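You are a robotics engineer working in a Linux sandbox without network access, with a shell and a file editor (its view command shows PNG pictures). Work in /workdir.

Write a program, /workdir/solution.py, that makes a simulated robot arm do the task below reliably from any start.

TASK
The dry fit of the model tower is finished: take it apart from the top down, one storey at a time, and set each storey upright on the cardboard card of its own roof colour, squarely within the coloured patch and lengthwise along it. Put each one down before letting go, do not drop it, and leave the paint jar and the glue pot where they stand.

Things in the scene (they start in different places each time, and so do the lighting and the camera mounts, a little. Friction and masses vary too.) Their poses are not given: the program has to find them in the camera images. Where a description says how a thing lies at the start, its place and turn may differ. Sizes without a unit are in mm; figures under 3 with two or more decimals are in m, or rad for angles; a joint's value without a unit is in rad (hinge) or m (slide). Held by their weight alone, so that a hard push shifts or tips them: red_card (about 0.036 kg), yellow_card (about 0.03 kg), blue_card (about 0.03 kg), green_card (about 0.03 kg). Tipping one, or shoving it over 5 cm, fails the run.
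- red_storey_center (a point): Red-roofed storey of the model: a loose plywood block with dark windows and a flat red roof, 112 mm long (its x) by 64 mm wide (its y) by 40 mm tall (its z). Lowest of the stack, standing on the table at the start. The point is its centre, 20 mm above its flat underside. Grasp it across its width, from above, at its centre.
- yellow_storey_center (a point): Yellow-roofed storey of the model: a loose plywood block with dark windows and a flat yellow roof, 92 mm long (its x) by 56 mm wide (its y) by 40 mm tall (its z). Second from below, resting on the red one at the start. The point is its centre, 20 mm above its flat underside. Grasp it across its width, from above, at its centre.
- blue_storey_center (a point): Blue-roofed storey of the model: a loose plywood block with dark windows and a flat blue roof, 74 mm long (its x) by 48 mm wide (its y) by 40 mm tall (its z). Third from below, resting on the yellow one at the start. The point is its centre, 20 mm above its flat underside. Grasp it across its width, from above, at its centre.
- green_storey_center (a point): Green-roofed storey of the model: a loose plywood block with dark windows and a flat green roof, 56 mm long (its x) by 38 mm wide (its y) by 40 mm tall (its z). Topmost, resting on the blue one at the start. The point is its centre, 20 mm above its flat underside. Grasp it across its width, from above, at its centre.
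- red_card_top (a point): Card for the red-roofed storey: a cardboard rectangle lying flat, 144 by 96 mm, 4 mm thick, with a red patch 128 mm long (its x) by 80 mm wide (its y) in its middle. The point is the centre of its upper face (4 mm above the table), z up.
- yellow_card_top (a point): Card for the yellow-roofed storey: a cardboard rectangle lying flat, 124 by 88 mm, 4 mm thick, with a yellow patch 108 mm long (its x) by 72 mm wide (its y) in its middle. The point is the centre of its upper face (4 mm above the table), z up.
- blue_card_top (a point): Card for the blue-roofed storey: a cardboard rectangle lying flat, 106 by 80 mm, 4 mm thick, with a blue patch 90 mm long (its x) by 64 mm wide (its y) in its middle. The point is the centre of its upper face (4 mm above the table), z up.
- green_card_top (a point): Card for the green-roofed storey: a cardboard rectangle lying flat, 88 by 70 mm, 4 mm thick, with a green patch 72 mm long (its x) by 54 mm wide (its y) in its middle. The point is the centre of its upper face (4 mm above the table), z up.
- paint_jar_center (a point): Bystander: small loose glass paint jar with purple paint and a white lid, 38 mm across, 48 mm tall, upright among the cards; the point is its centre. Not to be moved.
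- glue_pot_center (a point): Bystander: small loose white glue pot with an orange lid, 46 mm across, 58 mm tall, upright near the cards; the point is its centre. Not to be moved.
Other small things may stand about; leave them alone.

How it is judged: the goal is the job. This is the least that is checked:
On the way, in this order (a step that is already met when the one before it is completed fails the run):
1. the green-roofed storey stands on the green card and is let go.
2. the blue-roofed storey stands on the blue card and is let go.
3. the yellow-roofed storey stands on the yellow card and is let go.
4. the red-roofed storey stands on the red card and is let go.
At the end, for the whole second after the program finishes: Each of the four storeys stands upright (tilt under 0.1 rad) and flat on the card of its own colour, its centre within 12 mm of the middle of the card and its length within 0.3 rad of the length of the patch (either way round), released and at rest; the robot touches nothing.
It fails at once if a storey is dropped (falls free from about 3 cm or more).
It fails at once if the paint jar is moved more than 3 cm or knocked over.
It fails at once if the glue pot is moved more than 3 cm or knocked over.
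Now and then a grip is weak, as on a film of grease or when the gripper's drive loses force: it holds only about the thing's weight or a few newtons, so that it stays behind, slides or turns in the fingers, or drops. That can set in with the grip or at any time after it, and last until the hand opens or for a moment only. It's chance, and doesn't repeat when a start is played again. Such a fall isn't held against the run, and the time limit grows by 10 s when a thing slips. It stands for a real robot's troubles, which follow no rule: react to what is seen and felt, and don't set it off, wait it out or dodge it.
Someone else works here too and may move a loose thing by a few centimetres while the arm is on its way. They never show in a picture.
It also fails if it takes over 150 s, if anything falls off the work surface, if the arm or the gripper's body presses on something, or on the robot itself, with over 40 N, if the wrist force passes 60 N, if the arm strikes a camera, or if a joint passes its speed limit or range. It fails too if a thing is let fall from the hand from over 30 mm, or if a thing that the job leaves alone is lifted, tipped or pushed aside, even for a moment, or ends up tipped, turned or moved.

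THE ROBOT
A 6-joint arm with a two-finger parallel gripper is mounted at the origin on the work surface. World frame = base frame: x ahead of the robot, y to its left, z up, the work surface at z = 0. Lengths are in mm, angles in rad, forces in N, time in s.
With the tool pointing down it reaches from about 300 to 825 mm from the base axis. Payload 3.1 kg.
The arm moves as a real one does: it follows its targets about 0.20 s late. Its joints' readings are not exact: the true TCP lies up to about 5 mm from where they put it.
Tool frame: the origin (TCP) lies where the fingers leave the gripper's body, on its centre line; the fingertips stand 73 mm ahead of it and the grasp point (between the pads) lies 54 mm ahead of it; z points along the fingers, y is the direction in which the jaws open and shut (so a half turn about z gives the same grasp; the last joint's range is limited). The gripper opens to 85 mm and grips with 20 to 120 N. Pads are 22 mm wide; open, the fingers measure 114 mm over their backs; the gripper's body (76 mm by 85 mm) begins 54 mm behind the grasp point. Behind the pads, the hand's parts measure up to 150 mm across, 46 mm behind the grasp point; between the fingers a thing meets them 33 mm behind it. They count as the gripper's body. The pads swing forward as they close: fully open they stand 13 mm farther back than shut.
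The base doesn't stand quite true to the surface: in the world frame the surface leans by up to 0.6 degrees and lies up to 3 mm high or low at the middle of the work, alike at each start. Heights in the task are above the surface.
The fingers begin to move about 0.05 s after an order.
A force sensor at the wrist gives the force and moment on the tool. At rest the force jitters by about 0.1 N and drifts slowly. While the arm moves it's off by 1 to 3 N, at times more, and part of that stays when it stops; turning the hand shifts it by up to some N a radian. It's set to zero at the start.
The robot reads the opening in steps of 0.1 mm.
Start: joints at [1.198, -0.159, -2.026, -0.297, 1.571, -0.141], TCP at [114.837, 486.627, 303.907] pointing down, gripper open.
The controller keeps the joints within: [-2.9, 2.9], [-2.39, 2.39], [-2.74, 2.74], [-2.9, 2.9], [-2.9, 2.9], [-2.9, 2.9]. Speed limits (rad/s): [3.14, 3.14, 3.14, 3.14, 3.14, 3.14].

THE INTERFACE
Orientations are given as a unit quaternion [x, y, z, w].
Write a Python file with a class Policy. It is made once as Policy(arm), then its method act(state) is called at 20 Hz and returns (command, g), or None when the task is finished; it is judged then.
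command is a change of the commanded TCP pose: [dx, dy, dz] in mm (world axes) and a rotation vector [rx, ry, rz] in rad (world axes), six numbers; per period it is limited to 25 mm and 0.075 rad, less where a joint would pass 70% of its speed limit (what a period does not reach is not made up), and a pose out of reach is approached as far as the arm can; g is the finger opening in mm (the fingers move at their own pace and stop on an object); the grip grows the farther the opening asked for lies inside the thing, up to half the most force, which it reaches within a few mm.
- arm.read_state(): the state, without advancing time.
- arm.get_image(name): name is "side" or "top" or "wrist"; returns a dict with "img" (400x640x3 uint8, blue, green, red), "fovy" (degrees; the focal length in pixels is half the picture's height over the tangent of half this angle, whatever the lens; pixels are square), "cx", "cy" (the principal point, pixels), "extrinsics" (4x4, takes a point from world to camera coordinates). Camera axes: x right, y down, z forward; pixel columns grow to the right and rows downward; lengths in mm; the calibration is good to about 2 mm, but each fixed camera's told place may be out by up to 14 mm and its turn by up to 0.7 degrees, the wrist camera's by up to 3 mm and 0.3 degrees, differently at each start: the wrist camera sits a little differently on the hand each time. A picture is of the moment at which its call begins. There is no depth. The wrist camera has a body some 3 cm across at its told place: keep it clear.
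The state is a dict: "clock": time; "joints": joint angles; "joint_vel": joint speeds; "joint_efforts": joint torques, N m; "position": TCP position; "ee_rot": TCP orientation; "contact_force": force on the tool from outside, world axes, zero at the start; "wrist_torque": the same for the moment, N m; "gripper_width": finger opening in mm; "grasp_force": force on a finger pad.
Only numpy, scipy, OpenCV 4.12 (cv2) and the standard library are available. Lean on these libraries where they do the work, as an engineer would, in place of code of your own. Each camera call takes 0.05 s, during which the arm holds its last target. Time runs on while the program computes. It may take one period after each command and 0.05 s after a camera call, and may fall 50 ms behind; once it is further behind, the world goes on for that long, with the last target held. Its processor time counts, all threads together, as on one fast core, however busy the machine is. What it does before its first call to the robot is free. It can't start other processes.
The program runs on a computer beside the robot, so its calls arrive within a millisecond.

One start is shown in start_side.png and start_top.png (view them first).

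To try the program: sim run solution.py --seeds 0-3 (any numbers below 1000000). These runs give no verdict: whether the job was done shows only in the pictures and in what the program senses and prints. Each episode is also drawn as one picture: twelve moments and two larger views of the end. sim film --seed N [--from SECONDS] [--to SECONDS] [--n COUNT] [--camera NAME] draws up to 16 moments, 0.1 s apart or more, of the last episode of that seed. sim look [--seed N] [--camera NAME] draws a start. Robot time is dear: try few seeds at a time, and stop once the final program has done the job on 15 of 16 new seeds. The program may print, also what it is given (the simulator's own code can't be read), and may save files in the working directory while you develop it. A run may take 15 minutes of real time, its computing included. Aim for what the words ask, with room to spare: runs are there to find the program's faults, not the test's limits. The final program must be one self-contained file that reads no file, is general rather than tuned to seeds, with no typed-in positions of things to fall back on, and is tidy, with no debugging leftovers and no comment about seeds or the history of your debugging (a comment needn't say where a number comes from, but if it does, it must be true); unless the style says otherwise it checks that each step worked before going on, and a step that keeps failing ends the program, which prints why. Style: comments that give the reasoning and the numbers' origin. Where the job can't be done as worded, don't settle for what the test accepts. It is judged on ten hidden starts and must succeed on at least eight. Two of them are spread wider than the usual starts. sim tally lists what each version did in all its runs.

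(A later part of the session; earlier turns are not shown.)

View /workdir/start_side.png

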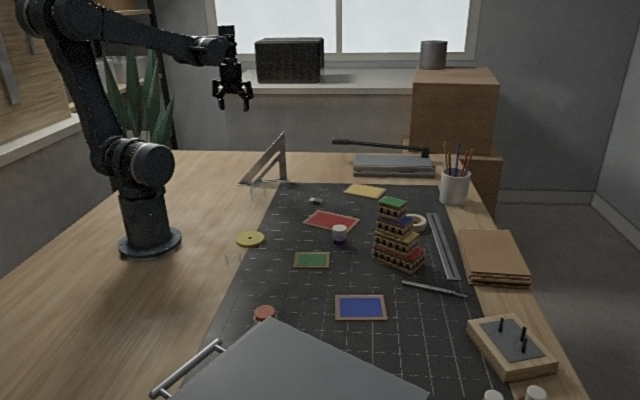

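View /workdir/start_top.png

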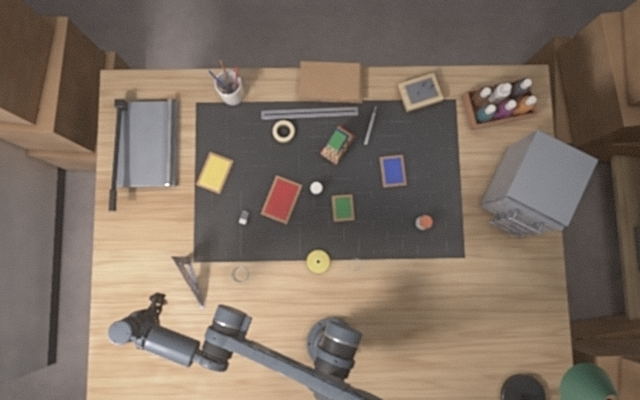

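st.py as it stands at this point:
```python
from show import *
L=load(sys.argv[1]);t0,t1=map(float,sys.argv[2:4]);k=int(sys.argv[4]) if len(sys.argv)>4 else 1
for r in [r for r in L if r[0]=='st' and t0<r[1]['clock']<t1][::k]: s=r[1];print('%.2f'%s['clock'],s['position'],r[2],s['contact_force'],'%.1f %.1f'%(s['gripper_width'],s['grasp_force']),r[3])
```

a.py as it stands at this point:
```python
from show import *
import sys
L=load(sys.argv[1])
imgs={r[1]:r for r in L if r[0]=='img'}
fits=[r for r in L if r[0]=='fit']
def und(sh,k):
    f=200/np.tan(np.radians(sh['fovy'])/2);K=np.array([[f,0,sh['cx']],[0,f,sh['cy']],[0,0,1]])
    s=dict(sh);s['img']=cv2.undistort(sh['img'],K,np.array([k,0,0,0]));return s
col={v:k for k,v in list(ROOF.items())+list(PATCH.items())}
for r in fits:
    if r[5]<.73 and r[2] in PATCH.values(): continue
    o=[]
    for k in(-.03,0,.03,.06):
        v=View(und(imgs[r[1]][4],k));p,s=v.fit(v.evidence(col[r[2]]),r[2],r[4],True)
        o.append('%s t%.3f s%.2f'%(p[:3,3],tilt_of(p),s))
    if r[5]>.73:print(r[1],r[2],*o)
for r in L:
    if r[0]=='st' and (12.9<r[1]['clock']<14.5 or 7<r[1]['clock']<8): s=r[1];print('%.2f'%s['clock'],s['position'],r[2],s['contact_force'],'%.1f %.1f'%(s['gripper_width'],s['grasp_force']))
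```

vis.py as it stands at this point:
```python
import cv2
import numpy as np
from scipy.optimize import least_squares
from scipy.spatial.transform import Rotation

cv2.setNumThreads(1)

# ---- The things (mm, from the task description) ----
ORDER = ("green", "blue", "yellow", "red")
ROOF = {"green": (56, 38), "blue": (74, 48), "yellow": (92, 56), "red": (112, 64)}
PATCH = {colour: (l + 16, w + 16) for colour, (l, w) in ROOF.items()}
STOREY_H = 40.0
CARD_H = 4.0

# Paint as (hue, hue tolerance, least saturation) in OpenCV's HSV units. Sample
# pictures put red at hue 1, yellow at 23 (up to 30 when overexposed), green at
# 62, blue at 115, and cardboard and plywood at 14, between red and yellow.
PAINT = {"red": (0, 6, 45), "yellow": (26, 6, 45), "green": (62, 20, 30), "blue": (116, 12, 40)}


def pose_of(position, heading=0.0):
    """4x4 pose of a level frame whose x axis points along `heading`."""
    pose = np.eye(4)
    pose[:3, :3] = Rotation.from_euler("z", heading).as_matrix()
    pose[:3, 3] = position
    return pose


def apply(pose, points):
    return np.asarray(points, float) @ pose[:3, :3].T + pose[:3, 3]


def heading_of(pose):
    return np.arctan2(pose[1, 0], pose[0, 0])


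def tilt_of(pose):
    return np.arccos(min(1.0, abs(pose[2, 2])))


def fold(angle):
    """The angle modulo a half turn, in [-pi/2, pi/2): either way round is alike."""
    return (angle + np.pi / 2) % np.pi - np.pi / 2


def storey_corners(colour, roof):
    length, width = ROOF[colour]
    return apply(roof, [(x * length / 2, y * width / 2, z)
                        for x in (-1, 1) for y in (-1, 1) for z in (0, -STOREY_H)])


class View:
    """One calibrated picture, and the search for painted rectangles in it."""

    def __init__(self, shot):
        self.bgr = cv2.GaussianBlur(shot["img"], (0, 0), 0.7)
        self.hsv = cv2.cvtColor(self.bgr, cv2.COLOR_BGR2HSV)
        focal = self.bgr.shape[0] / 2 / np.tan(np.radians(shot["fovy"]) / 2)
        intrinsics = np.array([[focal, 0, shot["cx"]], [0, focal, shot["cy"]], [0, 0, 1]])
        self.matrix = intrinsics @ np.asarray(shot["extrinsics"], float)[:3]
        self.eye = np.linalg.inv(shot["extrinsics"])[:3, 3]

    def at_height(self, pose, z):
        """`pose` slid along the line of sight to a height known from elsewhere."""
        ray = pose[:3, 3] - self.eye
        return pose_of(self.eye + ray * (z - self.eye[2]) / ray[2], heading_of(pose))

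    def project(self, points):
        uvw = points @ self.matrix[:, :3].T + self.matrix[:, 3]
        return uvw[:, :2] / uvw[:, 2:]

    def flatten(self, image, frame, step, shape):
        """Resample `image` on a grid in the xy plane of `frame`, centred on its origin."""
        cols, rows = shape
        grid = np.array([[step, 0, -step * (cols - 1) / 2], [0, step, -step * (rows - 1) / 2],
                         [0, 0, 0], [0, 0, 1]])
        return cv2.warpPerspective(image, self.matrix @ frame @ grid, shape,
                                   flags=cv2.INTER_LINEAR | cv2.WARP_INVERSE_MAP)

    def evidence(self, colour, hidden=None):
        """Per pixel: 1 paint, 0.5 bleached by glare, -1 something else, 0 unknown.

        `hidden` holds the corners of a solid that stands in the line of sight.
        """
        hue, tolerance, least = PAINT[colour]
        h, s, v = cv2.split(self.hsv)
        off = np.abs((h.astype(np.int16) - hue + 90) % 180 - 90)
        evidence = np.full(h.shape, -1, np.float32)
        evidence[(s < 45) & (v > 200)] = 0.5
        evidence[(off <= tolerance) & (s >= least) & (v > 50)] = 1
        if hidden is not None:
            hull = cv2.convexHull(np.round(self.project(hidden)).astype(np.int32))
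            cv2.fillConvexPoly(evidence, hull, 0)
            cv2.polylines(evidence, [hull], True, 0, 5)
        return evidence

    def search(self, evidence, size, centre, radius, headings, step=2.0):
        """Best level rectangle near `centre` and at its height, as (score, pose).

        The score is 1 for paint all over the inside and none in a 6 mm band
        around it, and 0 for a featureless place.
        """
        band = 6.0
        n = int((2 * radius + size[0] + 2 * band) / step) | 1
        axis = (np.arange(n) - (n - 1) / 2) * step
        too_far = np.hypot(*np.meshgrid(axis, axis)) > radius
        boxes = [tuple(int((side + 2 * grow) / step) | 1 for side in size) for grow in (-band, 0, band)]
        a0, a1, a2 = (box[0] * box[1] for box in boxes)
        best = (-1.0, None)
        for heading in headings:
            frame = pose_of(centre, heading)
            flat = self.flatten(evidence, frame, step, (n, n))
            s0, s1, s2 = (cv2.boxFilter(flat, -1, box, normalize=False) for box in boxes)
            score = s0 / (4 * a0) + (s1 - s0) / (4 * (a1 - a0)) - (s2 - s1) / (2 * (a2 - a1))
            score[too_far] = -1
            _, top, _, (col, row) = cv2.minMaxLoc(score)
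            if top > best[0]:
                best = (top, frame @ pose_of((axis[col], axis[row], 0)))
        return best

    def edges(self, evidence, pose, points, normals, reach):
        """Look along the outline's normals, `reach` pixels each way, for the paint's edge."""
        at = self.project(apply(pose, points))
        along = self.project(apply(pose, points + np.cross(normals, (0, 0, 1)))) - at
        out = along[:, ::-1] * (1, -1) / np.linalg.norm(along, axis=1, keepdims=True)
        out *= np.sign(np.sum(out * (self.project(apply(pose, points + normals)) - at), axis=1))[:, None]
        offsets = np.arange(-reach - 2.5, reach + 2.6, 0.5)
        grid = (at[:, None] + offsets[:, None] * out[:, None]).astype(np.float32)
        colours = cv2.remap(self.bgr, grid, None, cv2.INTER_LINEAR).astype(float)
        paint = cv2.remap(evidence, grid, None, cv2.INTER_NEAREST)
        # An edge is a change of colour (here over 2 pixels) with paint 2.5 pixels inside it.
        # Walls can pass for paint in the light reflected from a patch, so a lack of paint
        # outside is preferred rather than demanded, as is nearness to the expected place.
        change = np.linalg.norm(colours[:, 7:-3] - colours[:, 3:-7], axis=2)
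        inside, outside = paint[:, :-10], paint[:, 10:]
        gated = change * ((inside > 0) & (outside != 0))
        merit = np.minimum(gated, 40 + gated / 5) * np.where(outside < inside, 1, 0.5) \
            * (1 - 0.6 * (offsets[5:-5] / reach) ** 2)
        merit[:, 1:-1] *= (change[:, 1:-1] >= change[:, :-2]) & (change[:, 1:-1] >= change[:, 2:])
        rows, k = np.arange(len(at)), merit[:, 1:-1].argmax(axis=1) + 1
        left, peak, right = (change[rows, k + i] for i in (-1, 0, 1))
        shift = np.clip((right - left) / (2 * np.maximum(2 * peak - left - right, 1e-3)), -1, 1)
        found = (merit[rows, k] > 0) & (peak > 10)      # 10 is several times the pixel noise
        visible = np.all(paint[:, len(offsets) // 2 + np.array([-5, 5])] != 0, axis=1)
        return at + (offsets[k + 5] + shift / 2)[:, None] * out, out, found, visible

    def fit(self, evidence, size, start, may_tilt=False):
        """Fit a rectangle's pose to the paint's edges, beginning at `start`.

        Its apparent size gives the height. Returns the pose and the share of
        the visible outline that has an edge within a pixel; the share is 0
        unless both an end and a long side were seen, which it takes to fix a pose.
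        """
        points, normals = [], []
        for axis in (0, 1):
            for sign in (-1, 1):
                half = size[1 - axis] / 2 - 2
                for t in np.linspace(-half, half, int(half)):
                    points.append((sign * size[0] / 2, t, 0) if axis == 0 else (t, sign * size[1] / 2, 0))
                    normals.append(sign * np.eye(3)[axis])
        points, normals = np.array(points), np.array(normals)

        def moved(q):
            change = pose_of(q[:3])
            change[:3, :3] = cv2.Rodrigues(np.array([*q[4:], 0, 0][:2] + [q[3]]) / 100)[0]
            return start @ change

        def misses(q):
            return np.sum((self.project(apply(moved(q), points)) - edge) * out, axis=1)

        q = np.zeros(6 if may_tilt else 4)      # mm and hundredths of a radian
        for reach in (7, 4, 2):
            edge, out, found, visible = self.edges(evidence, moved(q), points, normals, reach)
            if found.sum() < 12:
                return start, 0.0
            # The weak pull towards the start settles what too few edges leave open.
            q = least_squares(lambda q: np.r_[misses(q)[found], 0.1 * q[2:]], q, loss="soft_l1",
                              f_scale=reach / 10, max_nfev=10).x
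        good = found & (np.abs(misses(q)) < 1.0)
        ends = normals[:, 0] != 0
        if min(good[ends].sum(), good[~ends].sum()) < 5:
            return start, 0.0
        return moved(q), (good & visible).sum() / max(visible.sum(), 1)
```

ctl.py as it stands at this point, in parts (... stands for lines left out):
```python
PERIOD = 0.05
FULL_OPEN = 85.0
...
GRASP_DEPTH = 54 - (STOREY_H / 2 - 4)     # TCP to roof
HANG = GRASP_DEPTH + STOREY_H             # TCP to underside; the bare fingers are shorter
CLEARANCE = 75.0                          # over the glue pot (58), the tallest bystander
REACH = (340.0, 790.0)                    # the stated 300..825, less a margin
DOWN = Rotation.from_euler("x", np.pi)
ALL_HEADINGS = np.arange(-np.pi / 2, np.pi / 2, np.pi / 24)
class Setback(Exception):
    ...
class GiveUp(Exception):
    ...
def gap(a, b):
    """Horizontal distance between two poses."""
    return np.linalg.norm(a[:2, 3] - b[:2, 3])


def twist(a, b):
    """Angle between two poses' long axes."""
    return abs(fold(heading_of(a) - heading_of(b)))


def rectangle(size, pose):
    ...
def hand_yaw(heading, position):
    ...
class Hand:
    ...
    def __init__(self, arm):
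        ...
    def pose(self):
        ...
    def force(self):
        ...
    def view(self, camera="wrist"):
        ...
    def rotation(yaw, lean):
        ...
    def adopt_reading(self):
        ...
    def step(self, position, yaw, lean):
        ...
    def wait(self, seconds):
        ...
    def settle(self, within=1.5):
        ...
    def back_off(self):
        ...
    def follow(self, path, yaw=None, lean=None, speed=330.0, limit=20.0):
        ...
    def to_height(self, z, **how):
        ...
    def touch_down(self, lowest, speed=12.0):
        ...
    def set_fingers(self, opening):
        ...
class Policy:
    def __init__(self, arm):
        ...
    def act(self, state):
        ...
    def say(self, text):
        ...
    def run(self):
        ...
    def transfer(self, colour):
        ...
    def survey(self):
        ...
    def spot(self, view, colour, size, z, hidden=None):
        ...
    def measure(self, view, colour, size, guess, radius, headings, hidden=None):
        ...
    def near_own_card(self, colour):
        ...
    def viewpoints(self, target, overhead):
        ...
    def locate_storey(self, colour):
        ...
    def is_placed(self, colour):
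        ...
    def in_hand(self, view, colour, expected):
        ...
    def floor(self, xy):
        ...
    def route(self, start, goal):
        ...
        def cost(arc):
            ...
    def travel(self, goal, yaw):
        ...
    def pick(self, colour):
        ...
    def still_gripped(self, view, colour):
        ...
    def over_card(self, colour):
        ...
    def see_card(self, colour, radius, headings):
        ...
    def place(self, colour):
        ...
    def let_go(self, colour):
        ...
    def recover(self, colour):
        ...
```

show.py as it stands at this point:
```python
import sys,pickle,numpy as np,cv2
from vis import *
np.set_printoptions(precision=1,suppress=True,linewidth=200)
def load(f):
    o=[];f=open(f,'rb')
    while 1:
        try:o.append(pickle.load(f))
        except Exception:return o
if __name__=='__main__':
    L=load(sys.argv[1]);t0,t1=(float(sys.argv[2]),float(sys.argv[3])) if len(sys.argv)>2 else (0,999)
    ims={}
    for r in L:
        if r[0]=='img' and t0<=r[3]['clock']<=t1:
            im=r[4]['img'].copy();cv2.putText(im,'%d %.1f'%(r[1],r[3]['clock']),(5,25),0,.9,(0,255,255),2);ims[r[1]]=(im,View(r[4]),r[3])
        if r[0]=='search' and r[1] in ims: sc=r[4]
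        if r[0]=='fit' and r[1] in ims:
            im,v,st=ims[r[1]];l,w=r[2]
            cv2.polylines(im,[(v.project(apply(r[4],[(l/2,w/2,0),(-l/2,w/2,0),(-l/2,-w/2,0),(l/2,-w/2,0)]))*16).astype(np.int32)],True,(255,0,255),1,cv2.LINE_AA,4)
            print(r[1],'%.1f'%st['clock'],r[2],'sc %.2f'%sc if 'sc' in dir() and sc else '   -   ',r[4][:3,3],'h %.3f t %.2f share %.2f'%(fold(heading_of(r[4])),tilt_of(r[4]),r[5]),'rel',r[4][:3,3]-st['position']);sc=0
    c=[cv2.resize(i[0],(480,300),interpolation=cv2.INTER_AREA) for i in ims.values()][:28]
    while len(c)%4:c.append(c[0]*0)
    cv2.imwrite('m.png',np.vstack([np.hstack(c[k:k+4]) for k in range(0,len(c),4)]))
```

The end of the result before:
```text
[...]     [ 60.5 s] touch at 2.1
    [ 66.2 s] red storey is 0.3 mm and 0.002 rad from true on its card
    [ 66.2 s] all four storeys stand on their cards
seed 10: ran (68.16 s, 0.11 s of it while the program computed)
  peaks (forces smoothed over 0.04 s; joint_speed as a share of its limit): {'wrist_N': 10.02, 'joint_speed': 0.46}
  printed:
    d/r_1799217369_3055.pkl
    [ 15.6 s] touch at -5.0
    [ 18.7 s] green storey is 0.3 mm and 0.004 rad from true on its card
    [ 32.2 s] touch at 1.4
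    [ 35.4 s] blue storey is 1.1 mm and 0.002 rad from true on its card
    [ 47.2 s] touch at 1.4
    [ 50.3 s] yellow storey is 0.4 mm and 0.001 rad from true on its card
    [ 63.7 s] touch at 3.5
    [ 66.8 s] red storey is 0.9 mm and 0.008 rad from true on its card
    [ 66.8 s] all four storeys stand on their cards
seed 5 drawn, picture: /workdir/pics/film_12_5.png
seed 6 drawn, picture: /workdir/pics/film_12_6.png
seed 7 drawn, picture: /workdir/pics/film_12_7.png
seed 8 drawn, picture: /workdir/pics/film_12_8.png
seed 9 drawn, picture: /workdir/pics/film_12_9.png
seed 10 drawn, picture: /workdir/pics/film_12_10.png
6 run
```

```bash
cd /workdir; python3 st.py d/r_1799217203_4903.pkl 51.4 53 2; python3 show.py d/r_1799217369_3055.pkl 0 19; cp m.png m1.png; python3 st.py d/r_1799217369_3055.pkl 13.5 16 3; python3 show.py d/r_1799217363_6247.pkl 50 70;python3 -c "
import cv2,numpy as np
cv2.imwrite('m.png',np.vstack([cv2.imread(f) for f in ('m1.png','m.png')]))"
cat > gf.py <<'E'
from show import *
import glob
for f in sorted(glob.glob('d/r_*.pkl')) if len(sys.argv)<2 else sys.argv[1:]:
    L=[r for r in load(f) if r[0]=='st']
    low=[(round(r[1]['clock'],2),round(r[1]['grasp_force'])) for r in L if r[4] and r[1]['grasp_force']<50]
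    print(f,len(low),low[:6],low[-2:])
E
python3 gf.py
```

View /workdir/m.png

```text
51.42 [ 421.5 -235.7   76.2] [ 421.5 -235.6   74.6] [ 2.6 -3.8 -0.2] 82.0 0.0 82
51.52 [ 421.5 -235.8   75.3] [ 421.5 -235.6   74.6] [ 2.7 -4.  -0.1] 82.0 0.0 49
51.62 [ 421.5 -235.8   75. ] [ 421.5 -235.6   74.6] [ 2.7 -3.9  0.3] 76.3 0.0 49
51.72 [ 421.9 -235.9   75.5] [ 421.5 -235.6   74.6] [ 9.  -9.4  0.2] 63.0 68.9 49
51.82 [ 421.8 -236.    75.4] [ 421.5 -235.6   74.6] [ 3.5 -4.6  1.6] 63.0 68.8 49
51.97 [ 421.7 -236.    75.2] [ 421.5 -235.6   77.8] [ 3.4 -4.1  2. ] 63.7 28.0 49
52.07 [ 421.6 -235.9   75.1] [ 421.5 -235.6   84.6] [ 2.7 -4.1  0.2] 64.0 5.1 49
52.17 [ 420.8 -235.1   75.2] [ 421.5 -235.6   91.5] [ 2.9 -4.2 -1.2] 64.0 4.6 49
52.27 [ 420.7 -235.1   80.6] [ 421.5 -235.6   94.6] [ 2.6 -4.3 -0.5] 64.0 3.8 49
52.37 [ 420.7 -235.1   86.8] [ 421.5 -235.6   94.6] [ 2.9 -3.9  0. ] 64.0 3.1 49
52.47 [ 420.6 -235.    90.8] [ 421.5 -235.6   94.6] [ 3.2 -3.8 -0.4] 63.8 4.7 49
52.57 [ 420.5 -234.9   92.4] [ 421.5 -235.6   94.6] [ 3.1 -4.2 -0.5] 63.8 4.8 49
52.72 [ 420.4 -234.8   93.2] [ 421.5 -235.6   93.4] [ 3.2 -3.9 -0.5] 63.8 4.8 49
52.82 [ 420.4 -234.8   93.3] [ 421.5 -235.6   92.2] [ 2.8 -3.8  0.1] 63.8 4.8 49
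52.92 [ 420.4 -234.8   93.3] [ 421.5 -235.6   91. ] [ 2.9 -3.9 -0. ] 63.8 4.8 49
2 5.5 (56, 38) sc 0.95 [678.2 -37.3 157.4] h -1.430 t 0.00 share 1.00 rel [  -0.6  -42.  -147.8]
3 6.7 (56, 38) sc 0.92 [677.8 -37.5 155.9] h -1.432 t 0.00 share 1.00 rel [ -0.5   0.9 -92.2]
4 8.3 (56, 38)    -    [679.  -37.1 154.6] h -1.423 t 0.00 share 0.72 rel [  1.    0.5 -40. ]
5 9.1 (56, 38)    -    [678.  -36.8 171.3] h -1.424 t 0.00 share 0.71 rel [  0.7   0.7 -40.1]
6 11.8 (56, 38)    -    [444.8 291.2 117.2] h 0.254 t 0.00 share 0.59 rel [ -0.6   0.8 -40.2]
6 11.8 (72, 54) sc 0.88 [502.7 300.    1.3] h 0.318 t 0.00 share 1.00 rel [  57.4    9.6 -156.1]
7 13.8 (72, 54) sc 0.37 [502.7 300.    2.4] h 0.325 t 0.00 share 0.76 rel [ -1.2   0.6 -92. ]
8 18.7 (56, 38) sc 0.77 [506.8 299.3  50.5] h 0.322 t 0.00 share 0.94 rel [-113.6  100.6 -137.7]
8 18.7 (72, 54) sc 0.34 [502.4 300.    3.7] h 0.326 t 0.00 share 0.97 rel [-117.9  101.3 -184.6]
13.51 [504.9 299.9 103.5] [503.4 299.2  93.3] [ 1.2  1.4 -0.7] 37.8 16.0 23
13.66 [504.2 299.5  96.1] [503.4 299.2  93.3] [ 1.4  1.3 -0.7] 37.8 16.0 23
13.81 [503.9 299.4  94.4] [503.4 299.2  92.7] [ 1.2  1.2 -0.5] 37.8 16.0 23
14.01 [503.7 299.3  93.5] [503.4 299.2  89.3] [ 1.2  1.4 -0.4] 37.8 16.0 23
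14.16 [503.5 299.2  91. ] [503.4 299.2  89.3] [ 1.3  1.2 -0.7] 37.8 16.0 23
14.31 [503.5 299.2  89.7] [503.4 299.2  87.5] [ 1.2  1.6 -0.3] 37.8 16.0 23
14.46 [503.4 299.2  88.5] [503.4 299.2  85.7] [ 1.3  1.2 -0.6] 37.8 16.0 23
14.61 [503.4 299.2  86.8] [503.4 299.2  83.9] [ 1.3  1.3 -0.7] 37.8 16.0 23
14.76 [503.4 299.1  85. ] [503.4 299.2  82.1] [ 1.3  1.3 -0.6] 37.8 16.0 23
14.91 [503.4 299.1  83.2] [503.4 299.2  80.3] [ 1.4  1.3 -0.8] 37.8 16.0 23
15.06 [503.7 299.3  82. ] [503.4 299.2  78.5] [1.3 1.2 1.9] 37.8 16.0 23
15.21 [503.7 299.3  80.1] [503.4 299.2  76.7] [1.3 1.3 1.7] 37.8 16.0 23
15.36 [503.7 299.2  78.1] [503.4 299.2  74.9] [1.3 1.2 1.7] 37.8 16.0 23
15.51 [503.7 299.3  76.3] [503.4 299.2  77.3] [0.6 0.8 4.2] 37.8 17.4 23
15.66 [504.  299.4  76.3] [503.4 299.2  77.3] [1.2 1.1 5.1] 37.8 15.9 23
15.81 [504.3 298.1  75.8] [503.4 299.2  77.3] [ 3.9 -3.6  0.8] 43.8 0.4 54
15.96 [503.2 298.2  74.7] [503.4 299.2  77.3] [1.3 1.2 0. ] 53.9 0.0 54
26 52.2 (112, 64) sc 0.52 [403.8 175.4  41.4] h 0.454 t 0.00 share 1.00 rel [ -0.7  -2.3 -95.1]
27 54.0 (112, 64)    -    [406.4 173.3  41.4] h 0.453 t 0.00 share 0.46 rel [  1.7  -1.3 -38.8]
28 54.8 (112, 64)    -    [403.2 172.9  58.5] h 0.451 t 0.01 share 0.46 rel [  1.1  -1.5 -38.8]
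29 57.4 (112, 64)    -    [543.7 333.1 114.8] h 0.260 t 0.00 share 0.55 rel [  0.5  -1.8 -39.2]
29 57.4 (128, 80) sc 0.44 [588.4 344.    3.6] h 0.329 t 0.00 share 1.00 rel [  45.2    9.1 -150.5]
30 59.3 (128, 80) sc 0.26 [588.2 344.    4.2] h 0.330 t 0.00 share 1.00 rel [  1.   -1.6 -91.4]
31 63.5 (112, 64) sc 0.51 [582.8 326.2  36.7] h 0.330 t 0.00 share 0.54 rel [ 110.3   79.6 -160. ]
32 66.2 (112, 64) sc 0.58 [591.7 345.9  48.7] h 0.330 t 0.00 share 0.98 rel [-113.5  100.9 -146.5]
32 66.2 (128, 80) sc 0.37 [589.3 346.7   4.6] h 0.333 t 0.00 share 0.99 rel [-115.8  101.7 -190.6]
d/r_1799216570_4394.pkl 0 [] []
d/r_1799216928_4470.pkl 0 [] []
d/r_1799216928_6052.pkl 51 [(22.73, 34), (22.78, 6), (22.83, 3), (22.88, 2), (22.93, 2), (22.98, 2)] [(25.23, 2), (25.28, 2)]
d/r_1799216928_7297.pkl 51 [(24.41, 33), (24.46, 7), (24.51, 4), (24.56, 4), (24.61, 4), (24.66, 4)] [(26.91, 4), (26.96, 4)]
d/r_1799216929_3289.pkl 2 [(24.39, 27), (24.44, 9)] [(24.39, 27), (24.44, 9)]
d/r_1799217200_1071.pkl 0 [] []
d/r_1799217200_4691.pkl 0 [] []
d/r_1799217202_2597.pkl 0 [] []
d/r_1799217203_4903.pkl 54 [(10.97, 11), (11.02, 5), (51.97, 28), (52.02, 7), (52.07, 5), (52.12, 5)] [(54.52, 5), (54.57, 5)]
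d/r_1799217363_6247.pkl 0 [] []
d/r_1799217369_3055.pkl 108 [(10.21, 32), (10.26, 18), (10.31, 16), (10.36, 16), (10.41, 16), (10.46, 16)] [(15.61, 16), (15.66, 16)]
```

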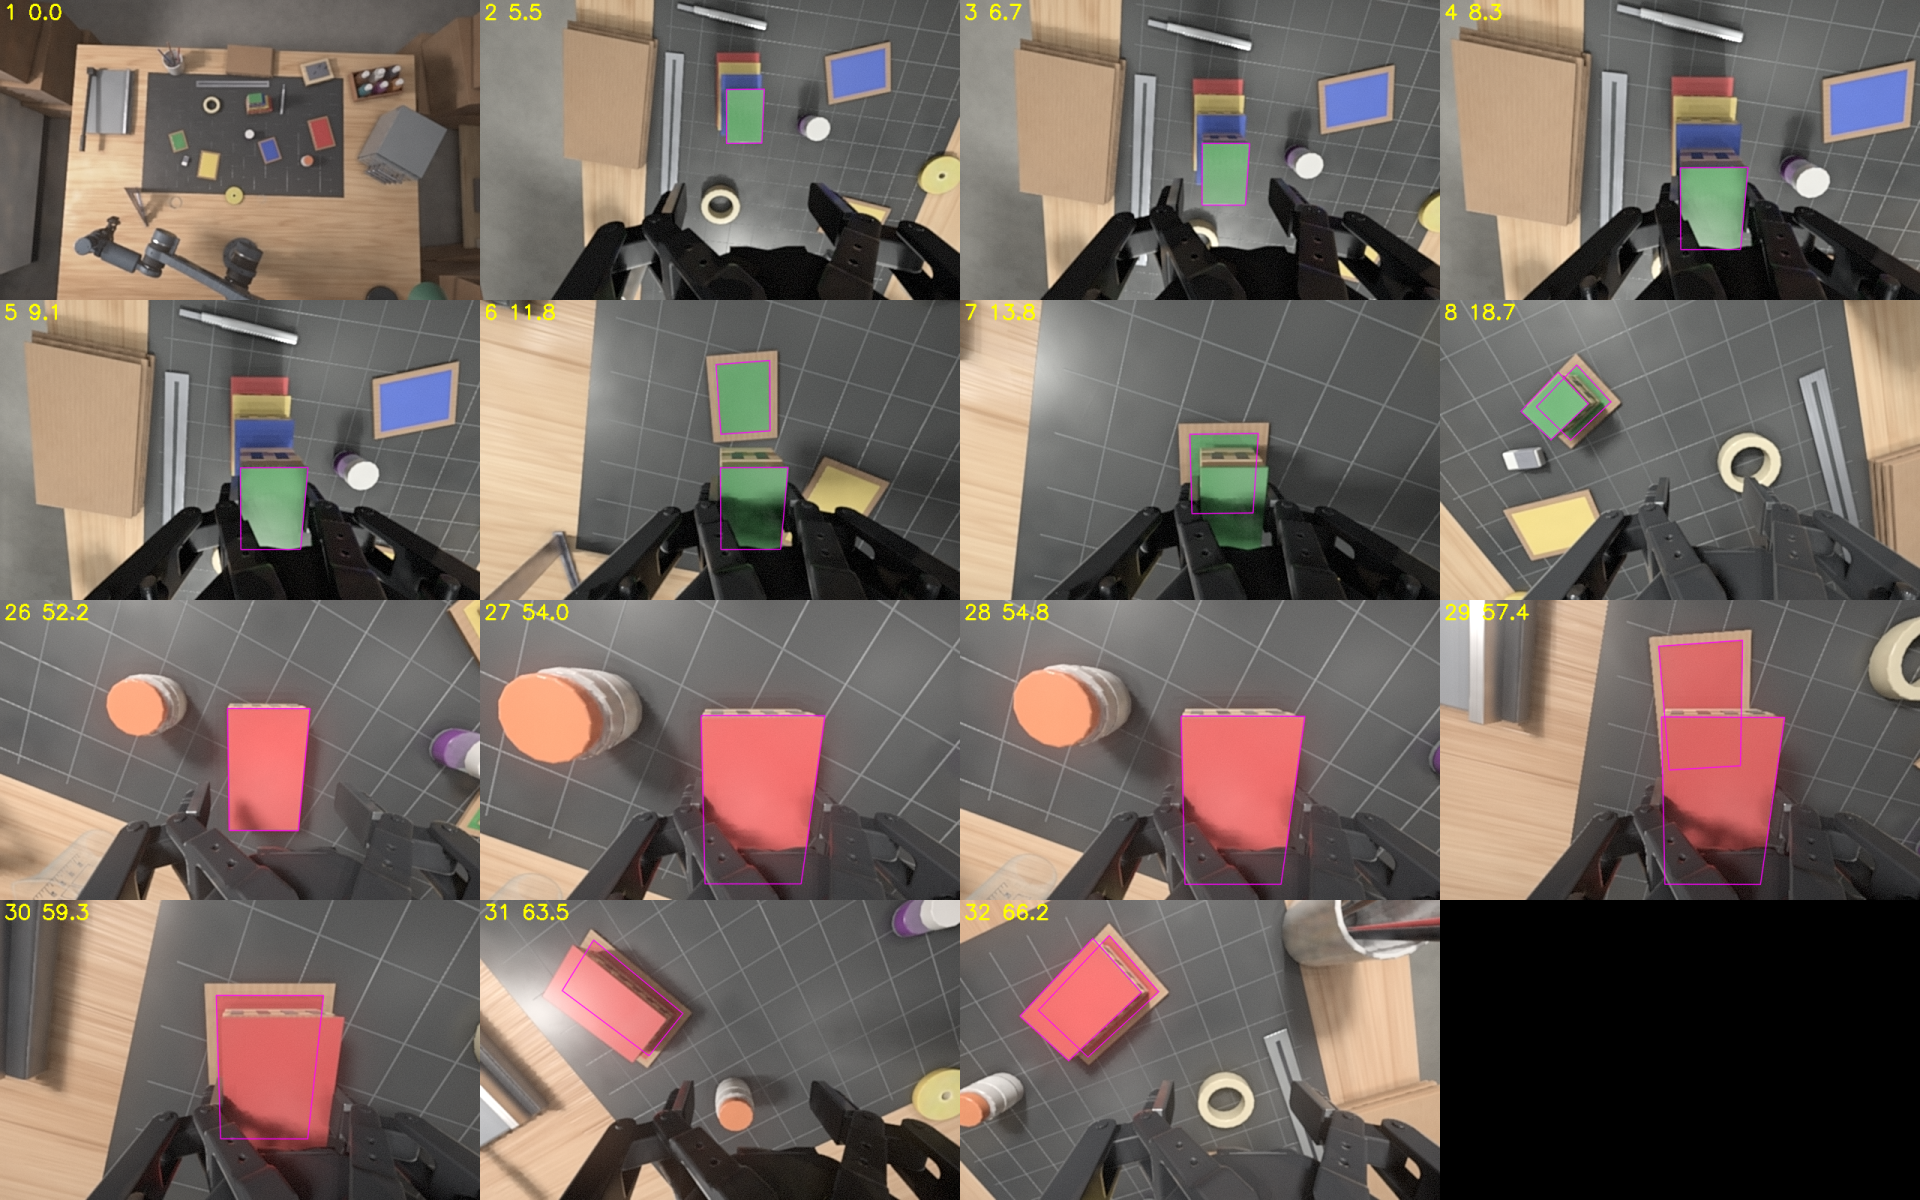

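```bash
cd /workdir; cat > a.py <<'E'
from show import *
L=load('d/r_1799217363_6247.pkl');I={r[1]:r for r in L if r[0]=='img'}
o=[]
for n in(26,31):
    v=View(I[n][4]);e=v.evidence('red');ch=v.bgr.max(2)-v.bgr.min(2)
    o.append(np.hstack([v.bgr,cv2.cvtColor(np.uint8((e+1)*127),8),cv2.applyColorMap(np.uint8(np.minimum(ch*3.,255)),cv2.COLORMAP_TURBO)]))
    print(v.hsv[200,285:312:2].T)
cv2.imwrite('m.png',np.vstack(o))
E
python3 a.py; python3 show.py d/r_1799216929_3289.pkl 22 30 >t.txt; python3 show.py d/r_1799217203_4903.pkl 7 14 >>t.txt; cat t.txt; python3 a.py >/dev/null
```

View /workdir/m.png

```text
[[  1   1   3   1   3   1   3   2   2   1   1   1   0   0]
 [ 62  62  62  59  58  55  57  59  80 112 121 132 136 135]
 [ 90  94  95  99 105 107 108 112 118 157 224 245 245 247]]
[[  8   8  10  10   8  10  20  20  10  15  15  15  15  10]
 [ 10   9   7   7  10   7   7   7   8   5   5   5   5   8]
 [107 115 115 103 104 104 103 103 102 103 100 101 100 101]]
12 22.1 (74, 48)    -    [489.8 229.1 136.1] h -1.512 t 0.00 share 0.55 rel [  1.1  -0.  -38.2]
13 24.9 (74, 48)    -    [ 425.6 -185.5  110.6] h 0.015 t 0.00 share 0.64 rel [  0.3  -1.5 -42.6]
13 24.9 (90, 64) sc 0.66 [ 474.8 -184.4   -2.6] h 0.100 t 0.00 share 1.00 rel [  49.5   -0.4 -155.8]
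14 26.7 (90, 64) sc 0.36 [ 474.5 -184.4   -1.5] h 0.099 t 0.00 share 0.78 rel [  -1.1   -1.9 -113.2]
4 8.0 (56, 38)    -    [ 411.5 -215.8  153.1] h -1.238 t 0.00 share 0.57 rel [ -2.3   0.7 -42.6]
5 8.7 (56, 38)    -    [ 410.7 -215.4  170.9] h -1.240 t 0.00 share 0.59 rel [ -2.4   0.7 -42.8]
6 10.7 (56, 38)    -    [543.8 -12.1 117.8] h -0.391 t 0.00 share 0.47 rel [ -1.2  -1.1 -41.2]
6 10.7 (72, 54) sc 0.85 [601.7 -34.6  -2.4] h -0.357 t 0.00 share 1.00 rel [  56.7  -23.7 -161.4]
7 12.8 (72, 54) sc 0.36 [601.7 -34.2  -2. ] h -0.360 t 0.00 share 0.72 rel [ -2.5  -0.8 -95.3]
```

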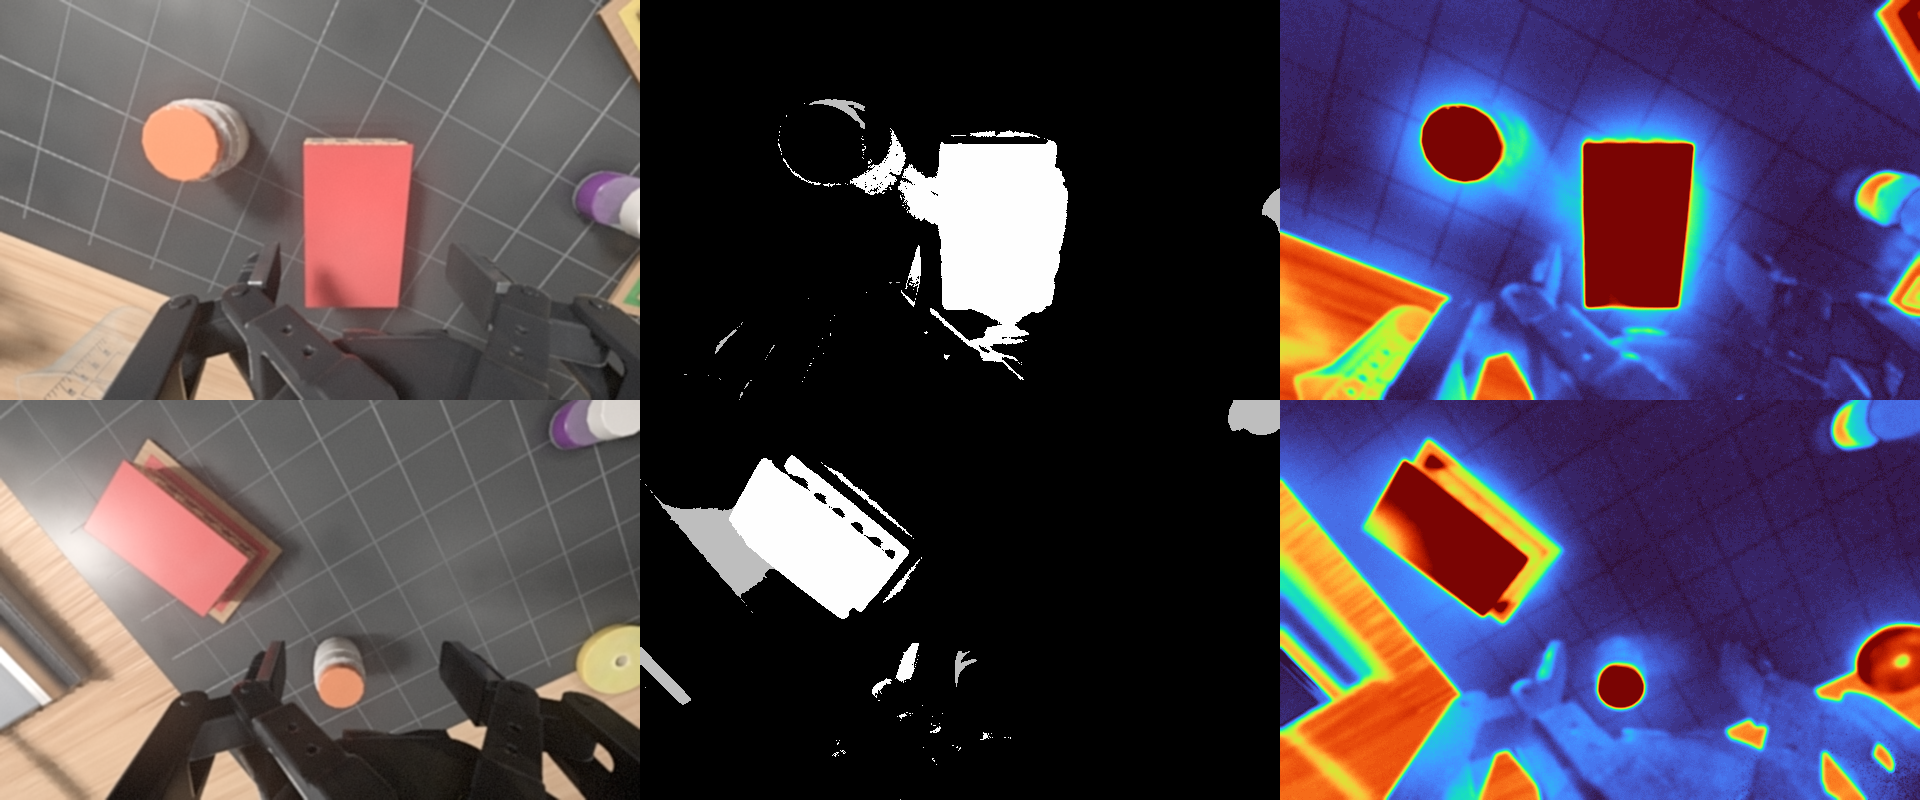

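```bash
cd /workdir; cat > vis.py <<'E'
"""Take the model tower apart and stand each storey on the card of its colour.

The top camera gives the rough layout. Every grasp and every set-down is then
measured with the wrist camera, by fitting a rectangle of known size to a roof
or a patch. The held roof and its card are measured by the same camera, so most
of that camera's mounting error drops out. Each storey is looked at on its card
before the next is begun. Units: mm, s, N, rad.
"""
import cv2
import numpy as np
from scipy.optimize import least_squares
from scipy.spatial.transform import Rotation

cv2.setNumThreads(1)

# ---- The things (sizes from the task description) ----
ORDER = ("green", "blue", "yellow", "red")
ROOF = {"green": (56, 38), "blue": (74, 48), "yellow": (92, 56), "red": (112, 64)}
PATCH = {"green": (72, 54), "blue": (90, 64), "yellow": (108, 72), "red": (128, 80)}
STOREY_H = 40.0
CARD_H = 4.0

# Paint as (hue, hue tolerance, least chroma) in OpenCV's 8-bit units. Sample pictures
# put red at hue 1, yellow at 23 (up to 30 when overexposed), green at 62, blue at 115,
# and cardboard and wood at 14. The chroma limit shuts out the glow that bright paint
# casts on the mat; it is lowest for green, the dullest paint.
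PAINT = {"red": (0, 6, 40), "yellow": (26, 6, 30), "green": (62, 20, 20), "blue": (116, 12, 28)}

ANY_TURN = np.arange(-np.pi / 2, np.pi / 2, np.pi / 24)
SMALL_TURN = np.linspace(-0.4, 0.4, 9)


# ---- Geometry. A pose is a 4x4 matrix; a roof's or patch's x is its length, z is up. ----

def pose_of(position, heading=0.0):
    """Pose of a level frame whose x axis points along `heading`."""
    pose = np.eye(4)
    pose[:3, :3] = Rotation.from_euler("z", heading).as_matrix()
    pose[:3, 3] = position
    return pose


def apply(pose, points):
    return np.asarray(points, float) @ pose[:3, :3].T + pose[:3, 3]


def heading_of(pose):
    return np.arctan2(pose[1, 0], pose[0, 0])


def lean_of(normal):
    """Rotation vector that tips the vertical onto `normal`."""
    return Rotation.align_vectors([normal], [(0, 0, 1)])[0].as_rotvec()


def fold(angle):
    """The angle modulo a half turn, in [-pi/2, pi/2): either way round is alike."""
    return (angle + np.pi / 2) % np.pi - np.pi / 2


def gap(a, b):
    """Horizontal distance between two poses."""
    return np.linalg.norm(a[:2, 3] - b[:2, 3])


def twist(a, b):
    """Angle between two poses' long axes."""
    return abs(fold(heading_of(a) - heading_of(b)))


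def corners(size, pose, depth=0.0):
    """Corners of a rectangle, and of the block that reaches `depth` below it."""
    return apply(pose, [(x * size[0] / 2, y * size[1] / 2, z)
                        for x in (-1, 1) for y in (-1, 1) for z in (0, -depth)])


def fill_hull(image, pixels, value):
    hull = cv2.convexHull(np.round(pixels).astype(np.int32))
    cv2.fillConvexPoly(image, hull, value)
    return hull


def outline(size):
    """Points about 2 mm apart along a rectangle's sides, their normals and side numbers."""
    points, normals, sides = [], [], []
    for side, normal in enumerate(np.array([(1, 0, 0), (0, 1, 0), (-1, 0, 0), (0, -1, 0)], float)):
        half = size[1 - side % 2] / 2 - 2       # blur rounds the corners off
        for t in np.linspace(-half, half, int(half)):
            points.append(normal * size[side % 2] / 2 + t * np.array([-normal[1], normal[0], 0]))
            normals.append(normal)
            sides.append(side)
    return np.array(points), np.array(normals), np.array(sides)


class View:
    """One calibrated picture, and the search for painted rectangles in it."""

    def __init__(self, shot):
        self.bgr = cv2.GaussianBlur(shot["img"], (0, 0), 0.7)
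        self.hue, saturation, self.value = cv2.split(cv2.cvtColor(self.bgr, cv2.COLOR_BGR2HSV))
        self.chroma = cv2.multiply(saturation, self.value, scale=1 / 255)
        # 0 to 1; a step of 30 levels in any colour channel counts as a full edge.
        steps = cv2.split(cv2.morphologyEx(self.bgr, cv2.MORPH_GRADIENT, np.ones((3, 3))))
        self.contrast = np.minimum(np.maximum.reduce(steps) / np.float32(30), 1)
        focal = self.bgr.shape[0] / 2 / np.tan(np.radians(shot["fovy"]) / 2)
        intrinsics = np.array([[focal, 0, shot["cx"]], [0, focal, shot["cy"]], [0, 0, 1]])
        self.matrix = intrinsics @ np.asarray(shot["extrinsics"], float)[:3]
        self.eye = np.linalg.inv(shot["extrinsics"])[:3, 3]

    def project(self, points):
        uvw = points @ self.matrix[:, :3].T + self.matrix[:, 3]
        return uvw[:, :2] / uvw[:, 2:]

    def at_height(self, pose, z):
        """`pose` slid along the line of sight to a height known from elsewhere."""
        ray = pose[:3, 3] - self.eye
        slid = pose.copy()
        slid[:3, 3] = self.eye + ray * (z - self.eye[2]) / ray[2]
        return slid

    def flatten(self, image, frame, step, n):
        """Resample `image` on an n by n grid in the xy plane of `frame`, centred on its origin."""
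        start = -step * (n - 1) / 2
        grid = np.array([[step, 0, start], [0, step, start], [0, 0, 0], [0, 0, 1]])
        return cv2.warpPerspective(image, self.matrix @ frame @ grid, (n, n),
                                   flags=cv2.INTER_LINEAR | cv2.WARP_INVERSE_MAP)

    def evidence(self, colour, hidden=()):
        """Per pixel: 1 paint, 0.5 bleached by glare, -1 something else, 0 unknown.

        `hidden` lists convex solids, by their corners, that stand in the line of sight.
        """
        hue, tolerance, least = PAINT[colour]
        off = np.abs((self.hue.astype(np.int16) - hue + 90) % 180 - 90)
        evidence = np.full(off.shape, -1, np.float32)
        evidence[(self.chroma < 42) & (self.value > 200)] = 0.5
        evidence[(off <= tolerance) & (self.chroma >= least)] = 1
        for solid in hidden:
            cv2.polylines(evidence, [fill_hull(evidence, self.project(solid), 0)], True, 0, 5)
        return evidence

    def search(self, evidence, size, guess, radius, turns, step=2.0):
        """Best level rectangle within `radius` of `guess` and at its height, as (score, pose).

        Paint all over the inside and none in a 6 mm band around it scores 1, a
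        featureless place 0. Contrast along the outline adds up to 0.5, which
        picks a roof out from the patch of the same colour under it.
        """
        n = int((2 * radius + size[0] + 12) / step) | 1
        axis = (np.arange(n) - (n - 1) / 2) * step
        too_far = np.hypot(*np.meshgrid(axis, axis)) > radius
        edges = self.contrast * (cv2.dilate(evidence, np.ones((3, 3))) > 0) * (evidence != 0)
        core, full, wide, inner, outer = (tuple(int((side + 2 * grow) / step) | 1 for side in size)
                                          for grow in (-6, 0, 6, -step, step))

        def between(image, small, large):
            """Mean over the frame between two boxes, wherever they are put."""
            total = cv2.boxFilter(image, -1, large, normalize=False) - cv2.boxFilter(image, -1, small, normalize=False)
            return total / float(np.prod(large) - np.prod(small))

        best = (-np.inf, guess)
        for turn in turns:
            frame = pose_of(guess[:3, 3], heading_of(guess) + turn)
            paint = self.flatten(evidence, frame, step, n)
            score = (cv2.blur(paint, core) + between(paint, core, full)) / 4 - between(paint, full, wide) / 2
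            score += between(self.flatten(edges, frame, step, n), inner, outer) / 2
            score[too_far] = -2
            _, top, _, (col, row) = cv2.minMaxLoc(score)
            if top > best[0]:
                best = (top, frame @ pose_of((axis[col], axis[row], 0)))
        return best

    def find_edges(self, evidence, pose, points, normals, reach):
        """Look across the outline, `reach` pixels each way, for the paint's edge.

        Returns, per point: the edge, the outward direction, and whether the edge
        was found and whether the place is in sight.
        """
        at = self.project(apply(pose, points))
        along = self.project(apply(pose, points + np.cross(normals, (0, 0, 1)))) - at
        out = along[:, ::-1] * (1, -1) / np.linalg.norm(along, axis=1, keepdims=True)
        out *= np.sign(np.sum(out * (self.project(apply(pose, points + normals)) - at), axis=1))[:, None]
        offsets = np.arange(-reach - 2.5, reach + 2.6, 0.5)
        grid = (at[:, None] + offsets[:, None] * out[:, None]).astype(np.float32)
        colours = cv2.remap(self.bgr, grid, None, cv2.INTER_LINEAR).astype(float)
        paint = cv2.remap(evidence, grid, None, cv2.INTER_NEAREST)
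        # An edge is a change of colour (here over 2 pixels) with paint 2.5 pixels inside it.
        # Walls can pass for paint in the light reflected from a patch, so a lack of paint
        # outside is preferred rather than demanded, as is nearness to the expected place.
        # Strong edges count for little more than fair ones, or the windows would win.
        change = np.linalg.norm(colours[:, 7:-3] - colours[:, 3:-7], axis=2)
        inside, outside = paint[:, :-10], paint[:, 10:]
        merit = np.minimum(change, 40 + change / 5) * ((inside > 0) & (outside != 0))
        merit *= np.where(outside < inside, 1, 0.5) * (1 - 0.6 * (offsets[5:-5] / reach) ** 2)
        merit[:, 1:-1] *= (change[:, 1:-1] >= change[:, :-2]) & (change[:, 1:-1] >= change[:, 2:])
        rows, k = np.arange(len(at)), merit[:, 1:-1].argmax(axis=1) + 1
        left, peak, right = (change[rows, k + i] for i in (-1, 0, 1))
        vertex = np.clip((right - left) / (2 * np.maximum(2 * peak - left - right, 1e-3)), -1, 1)
        found = (merit[rows, k] > 0) & (peak > 10)      # above the pixel noise
        in_sight = (inside[:, 2 * reach] != 0) & (outside[:, 2 * reach] != 0)
        return at + (offsets[k + 5] + vertex / 2)[:, None] * out, out, found, in_sight

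    def fit(self, evidence, size, start, may_tilt=False, least_sides=2):
        """Fit a rectangle's pose to the paint's edges; its apparent size gives the height.

        Returns the pose and the share of the outline in sight that has an edge
        within a pixel. The share is 0 unless the edges include an end and a long
        side, which it takes to fix a pose, and lie on `least_sides` sides in all.
        """
        points, normals, sides = outline(size)

        def moved(q):
            """q: shift (mm), then turn and, if allowed, two tilts (hundredths of a radian)."""
            change = np.eye(4)
            change[:3, :3] = cv2.Rodrigues(np.r_[q[4:] if may_tilt else (0, 0), q[3]] / 100)[0]
            change[:3, 3] = q[:3]
            return start @ change

        def misses(q):
            return np.sum((self.project(apply(moved(q), points)) - edge) * out, axis=1)

        q = np.zeros(6 if may_tilt else 4)
        for reach in (12, 7, 4, 2) if may_tilt else (7, 4, 2):
            edge, out, found, in_sight = self.find_edges(evidence, moved(q), points, normals, reach)
            if found.sum() < 12:
                return start, 0.0
            # The weak pull towards the start settles what too few edges leave open.
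            q = least_squares(lambda q: np.r_[misses(q)[found], 0.1 * q[2:]], q,
                              loss="soft_l1", f_scale=reach / 10, max_nfev=10).x
        good = found & (np.abs(misses(q)) < 1.0)
        seen = np.bincount(sides[good], minlength=4) >= 5
        if not (seen[0::2].any() and seen[1::2].any() and seen.sum() >= least_sides):
            return start, 0.0
        return moved(q), (good & in_sight).sum() / max(in_sight.sum(), 1)

    def card(self, colour, guess, radius, turns, hidden):
        """Pose of a card's patch near `guess`, or None."""
        evidence = self.evidence(colour, hidden)
        rough = self.search(evidence, PATCH[colour], guess, radius, turns)[1]
        pose, share = self.fit(evidence, PATCH[colour], rough)
        return pose if share > 0.65 and abs(pose[2, 3] - CARD_H) < 18 else None

    def roof(self, colour, guess, radius, turns, heights):
        """Pose of a roof near `guess` at about one of `heights` (likeliest first), or None."""
        size, evidence, searched = ROOF[colour], self.evidence(colour), self.evidence(colour)
        level, tilted = [], []
        for z in heights:
            place = guess.copy()
            place[2, 3] = z
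            score, rough = self.search(searched, size, place, radius, turns)
            # A bare patch looks much like a roof that is nearer, but its proportions differ.
            patch, share = self.fit(evidence, PATCH[colour], self.at_height(rough, CARD_H), least_sides=4)
            if share > 0.85 and abs(patch[2, 3] - CARD_H) < 18:
                searched = self.evidence(colour, [corners(PATCH[colour], patch)])
                score, rough = self.search(searched, size, place, radius, turns)
            if score < 0.4:
                continue
            pose, share = self.fit(evidence, size, rough, least_sides=3)
            if share > 0.88 and abs(pose[2, 3] - z) < 15:
                return pose
            level.append((share, pose))
            tilted.append(self.fit(evidence, size, rough, may_tilt=True, least_sides=4)[::-1])
        # A storey that has slipped may lie askew on something. Tilt gives the fit
        # more freedom, so it has to earn a clearly better share.
        fits = level + [(share - 0.12, pose) for share, pose in tilted if pose[2, 2] > np.cos(0.7)]
        fits = [fit for fit in fits if fit[0] > 0.7 and STOREY_H - 15 < fit[1][2, 3] < max(heights) + 30]
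        return max(fits, key=lambda fit: fit[0])[1] if fits else None
E
cat > ev.py <<'E'
from show import *
import glob,time
rng=np.random.default_rng(0)
col={v:k for k,v in list(ROOF.items())+list(PATCH.items())}
n=0;T=0
for f in sorted(glob.glob('d/r_*.pkl')):
    L=load(f);I={r[1]:r for r in L if r[0]=='img'};prev=None;grip=None;ref=None
    for r in L:
        if r[0]=='fit':
            st=I[r[1]][3];v=View(I[r[1]][4]);c=col[r[2]];tool=np.eye(4);tool[:3,:3]=Rotation.from_quat(st['ee_rot']).as_matrix();tool[:3,3]=st['position']
            g=r[4]@pose_of((*rng.uniform(-20,20,2),0),rng.uniform(-.2,.2));t=time.time()
            if prev[0]!='search':
                p,s=v.fit(v.evidence(c),r[2],r[3],least_sides=3)
                if r[5]>0: grip=np.linalg.inv(tool)@r[4]
                if s<.42 or np.linalg.norm(p[:3,3]-r[4][:3,3])>2.5:print(f,r[1],'hand',c,'%.2f %.2f'%(r[5],s),p[:3,3]-r[4][:3,3])
            else:
                if r[2] in ROOF.values():
                    z=r[3][2,3];p=v.roof(c,g,100,ANY_TURN,[z,42]);roof=p;kind='roof'
                else:
                    held=st['grasp_force']>1;kind='card%d'%held
                    g[2,3]=r[3][2,3]
                    if held: hid=[corners(ROOF[c],tool@grip,40),corners((120,300),tool@pose_of((-46,0,73)))]
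                    elif roof is None: continue
                    else: hid=[corners(ROOF[c],roof,40)]
                    low=held and st['position'][2]<130
                    p=v.card(c,r[3] if low else g,12 if low else 50,SMALL_TURN[3:6] if low else SMALL_TURN,hid)
                n+=1;T+=time.time()-t
                if p is None: print(f,r[1],kind,c,'NONE %.2f'%r[5])
                elif np.linalg.norm(p[:3,3]-r[4][:3,3])>2.5 or p[2,2]<.999: print(f,r[1],kind,c,'%.2f'%r[5],p[:3,3]-r[4][:3,3],'%.2f'%np.arccos(min(1,p[2,2])))
        prev=r
print(n,T/n)
E
sed -i 's/tilt_of(r\[4\])/np.arccos(min(1,abs(r[4][2,2])))/' show.py; python3 ev.py
```

```text
d/r_1799216570_4394.pkl 21 hand yellow 0.47 0.61 [-2.6 -2.  -6.4]
d/r_1799216570_4394.pkl 21 card1 yellow NONE 0.58
d/r_1799216570_4394.pkl 23 hand yellow 0.48 0.60 [-2.6 -2.  -6.4]
d/r_1799216570_4394.pkl 23 card1 yellow NONE 0.60
d/r_1799216570_4394.pkl 25 hand yellow 0.47 0.59 [-2.5 -2.  -6.4]
d/r_1799216570_4394.pkl 25 card1 yellow NONE 0.60
d/r_1799216570_4394.pkl 27 hand yellow 0.47 0.60 [-2.5 -1.9 -6.3]
d/r_1799216570_4394.pkl 27 card1 yellow NONE 0.65
d/r_1799216570_4394.pkl 35 card0 red NONE 0.96
d/r_1799216928_6052.pkl 4 hand green 0.55 0.00 [0.7 0.5 1.9]
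d/r_1799216928_6052.pkl 5 hand green 0.51 0.00 [-0.3 -0.  -0.6]
d/r_1799216928_6052.pkl 12 hand blue 0.00 0.00 [0. 0. 0.]
d/r_1799216928_6052.pkl 34 card1 red 0.76 [-0.4 -0.9 -2.4] 0.00
d/r_1799216928_7297.pkl 12 hand blue 0.00 0.00 [0. 0. 0.]
d/r_1799216929_3289.pkl 3 roof green 0.83 [-0.4  0.9  1.7] 0.06
d/r_1799216929_3289.pkl 28 card1 red 0.57 [-0.4 -0.9 -2.4] 0.00
d/r_1799216929_3289.pkl 30 card1 red 0.58 [-0.5 -1.1 -2.9] 0.00
d/r_1799216929_3289.pkl 32 card1 red 0.50 [-0.5 -1.1 -2.8] 0.00
d/r_1799217200_4691.pkl 2 roof green 0.69 [-1.  -0.5 -3.3] 0.00
d/r_1799217200_4691.pkl 29 roof red 0.64 [0.1 1.5 1.7] 0.05
d/r_1799217200_4691.pkl 29 card0 red NONE 0.98
d/r_1799217202_2597.pkl 8 roof green 0.79 [-1.7  1.  -4. ] 0.05
d/r_1799217203_4903.pkl 6 hand green 0.47 0.00 [-0.8 -0.2 -1.4]
d/r_1799217203_4903.pkl 26 hand red 0.00 0.00 [0. 0. 0.]
d/r_1799217203_4903.pkl 33 roof red 0.90 [ 1.5 -1.4  1.9] 0.00
d/r_1799217363_6247.pkl 5 hand green 0.62 0.64 [-0.4 -1.2 -2.4]
d/r_1799217363_6247.pkl 6 hand green 0.65 0.59 [-1.1 -1.2 -2.9]
d/r_1799217363_6247.pkl 23 roof red 0.29 [-16.6 -20.5   0. ] 0.00
d/r_1799217363_6247.pkl 24 roof red 0.00 [-17.7 -10.6   5.1] 0.00
d/r_1799217363_6247.pkl 31 roof red 0.54 [ 3.4 16.7  8. ] 0.00
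287 0.14344226109441566
```

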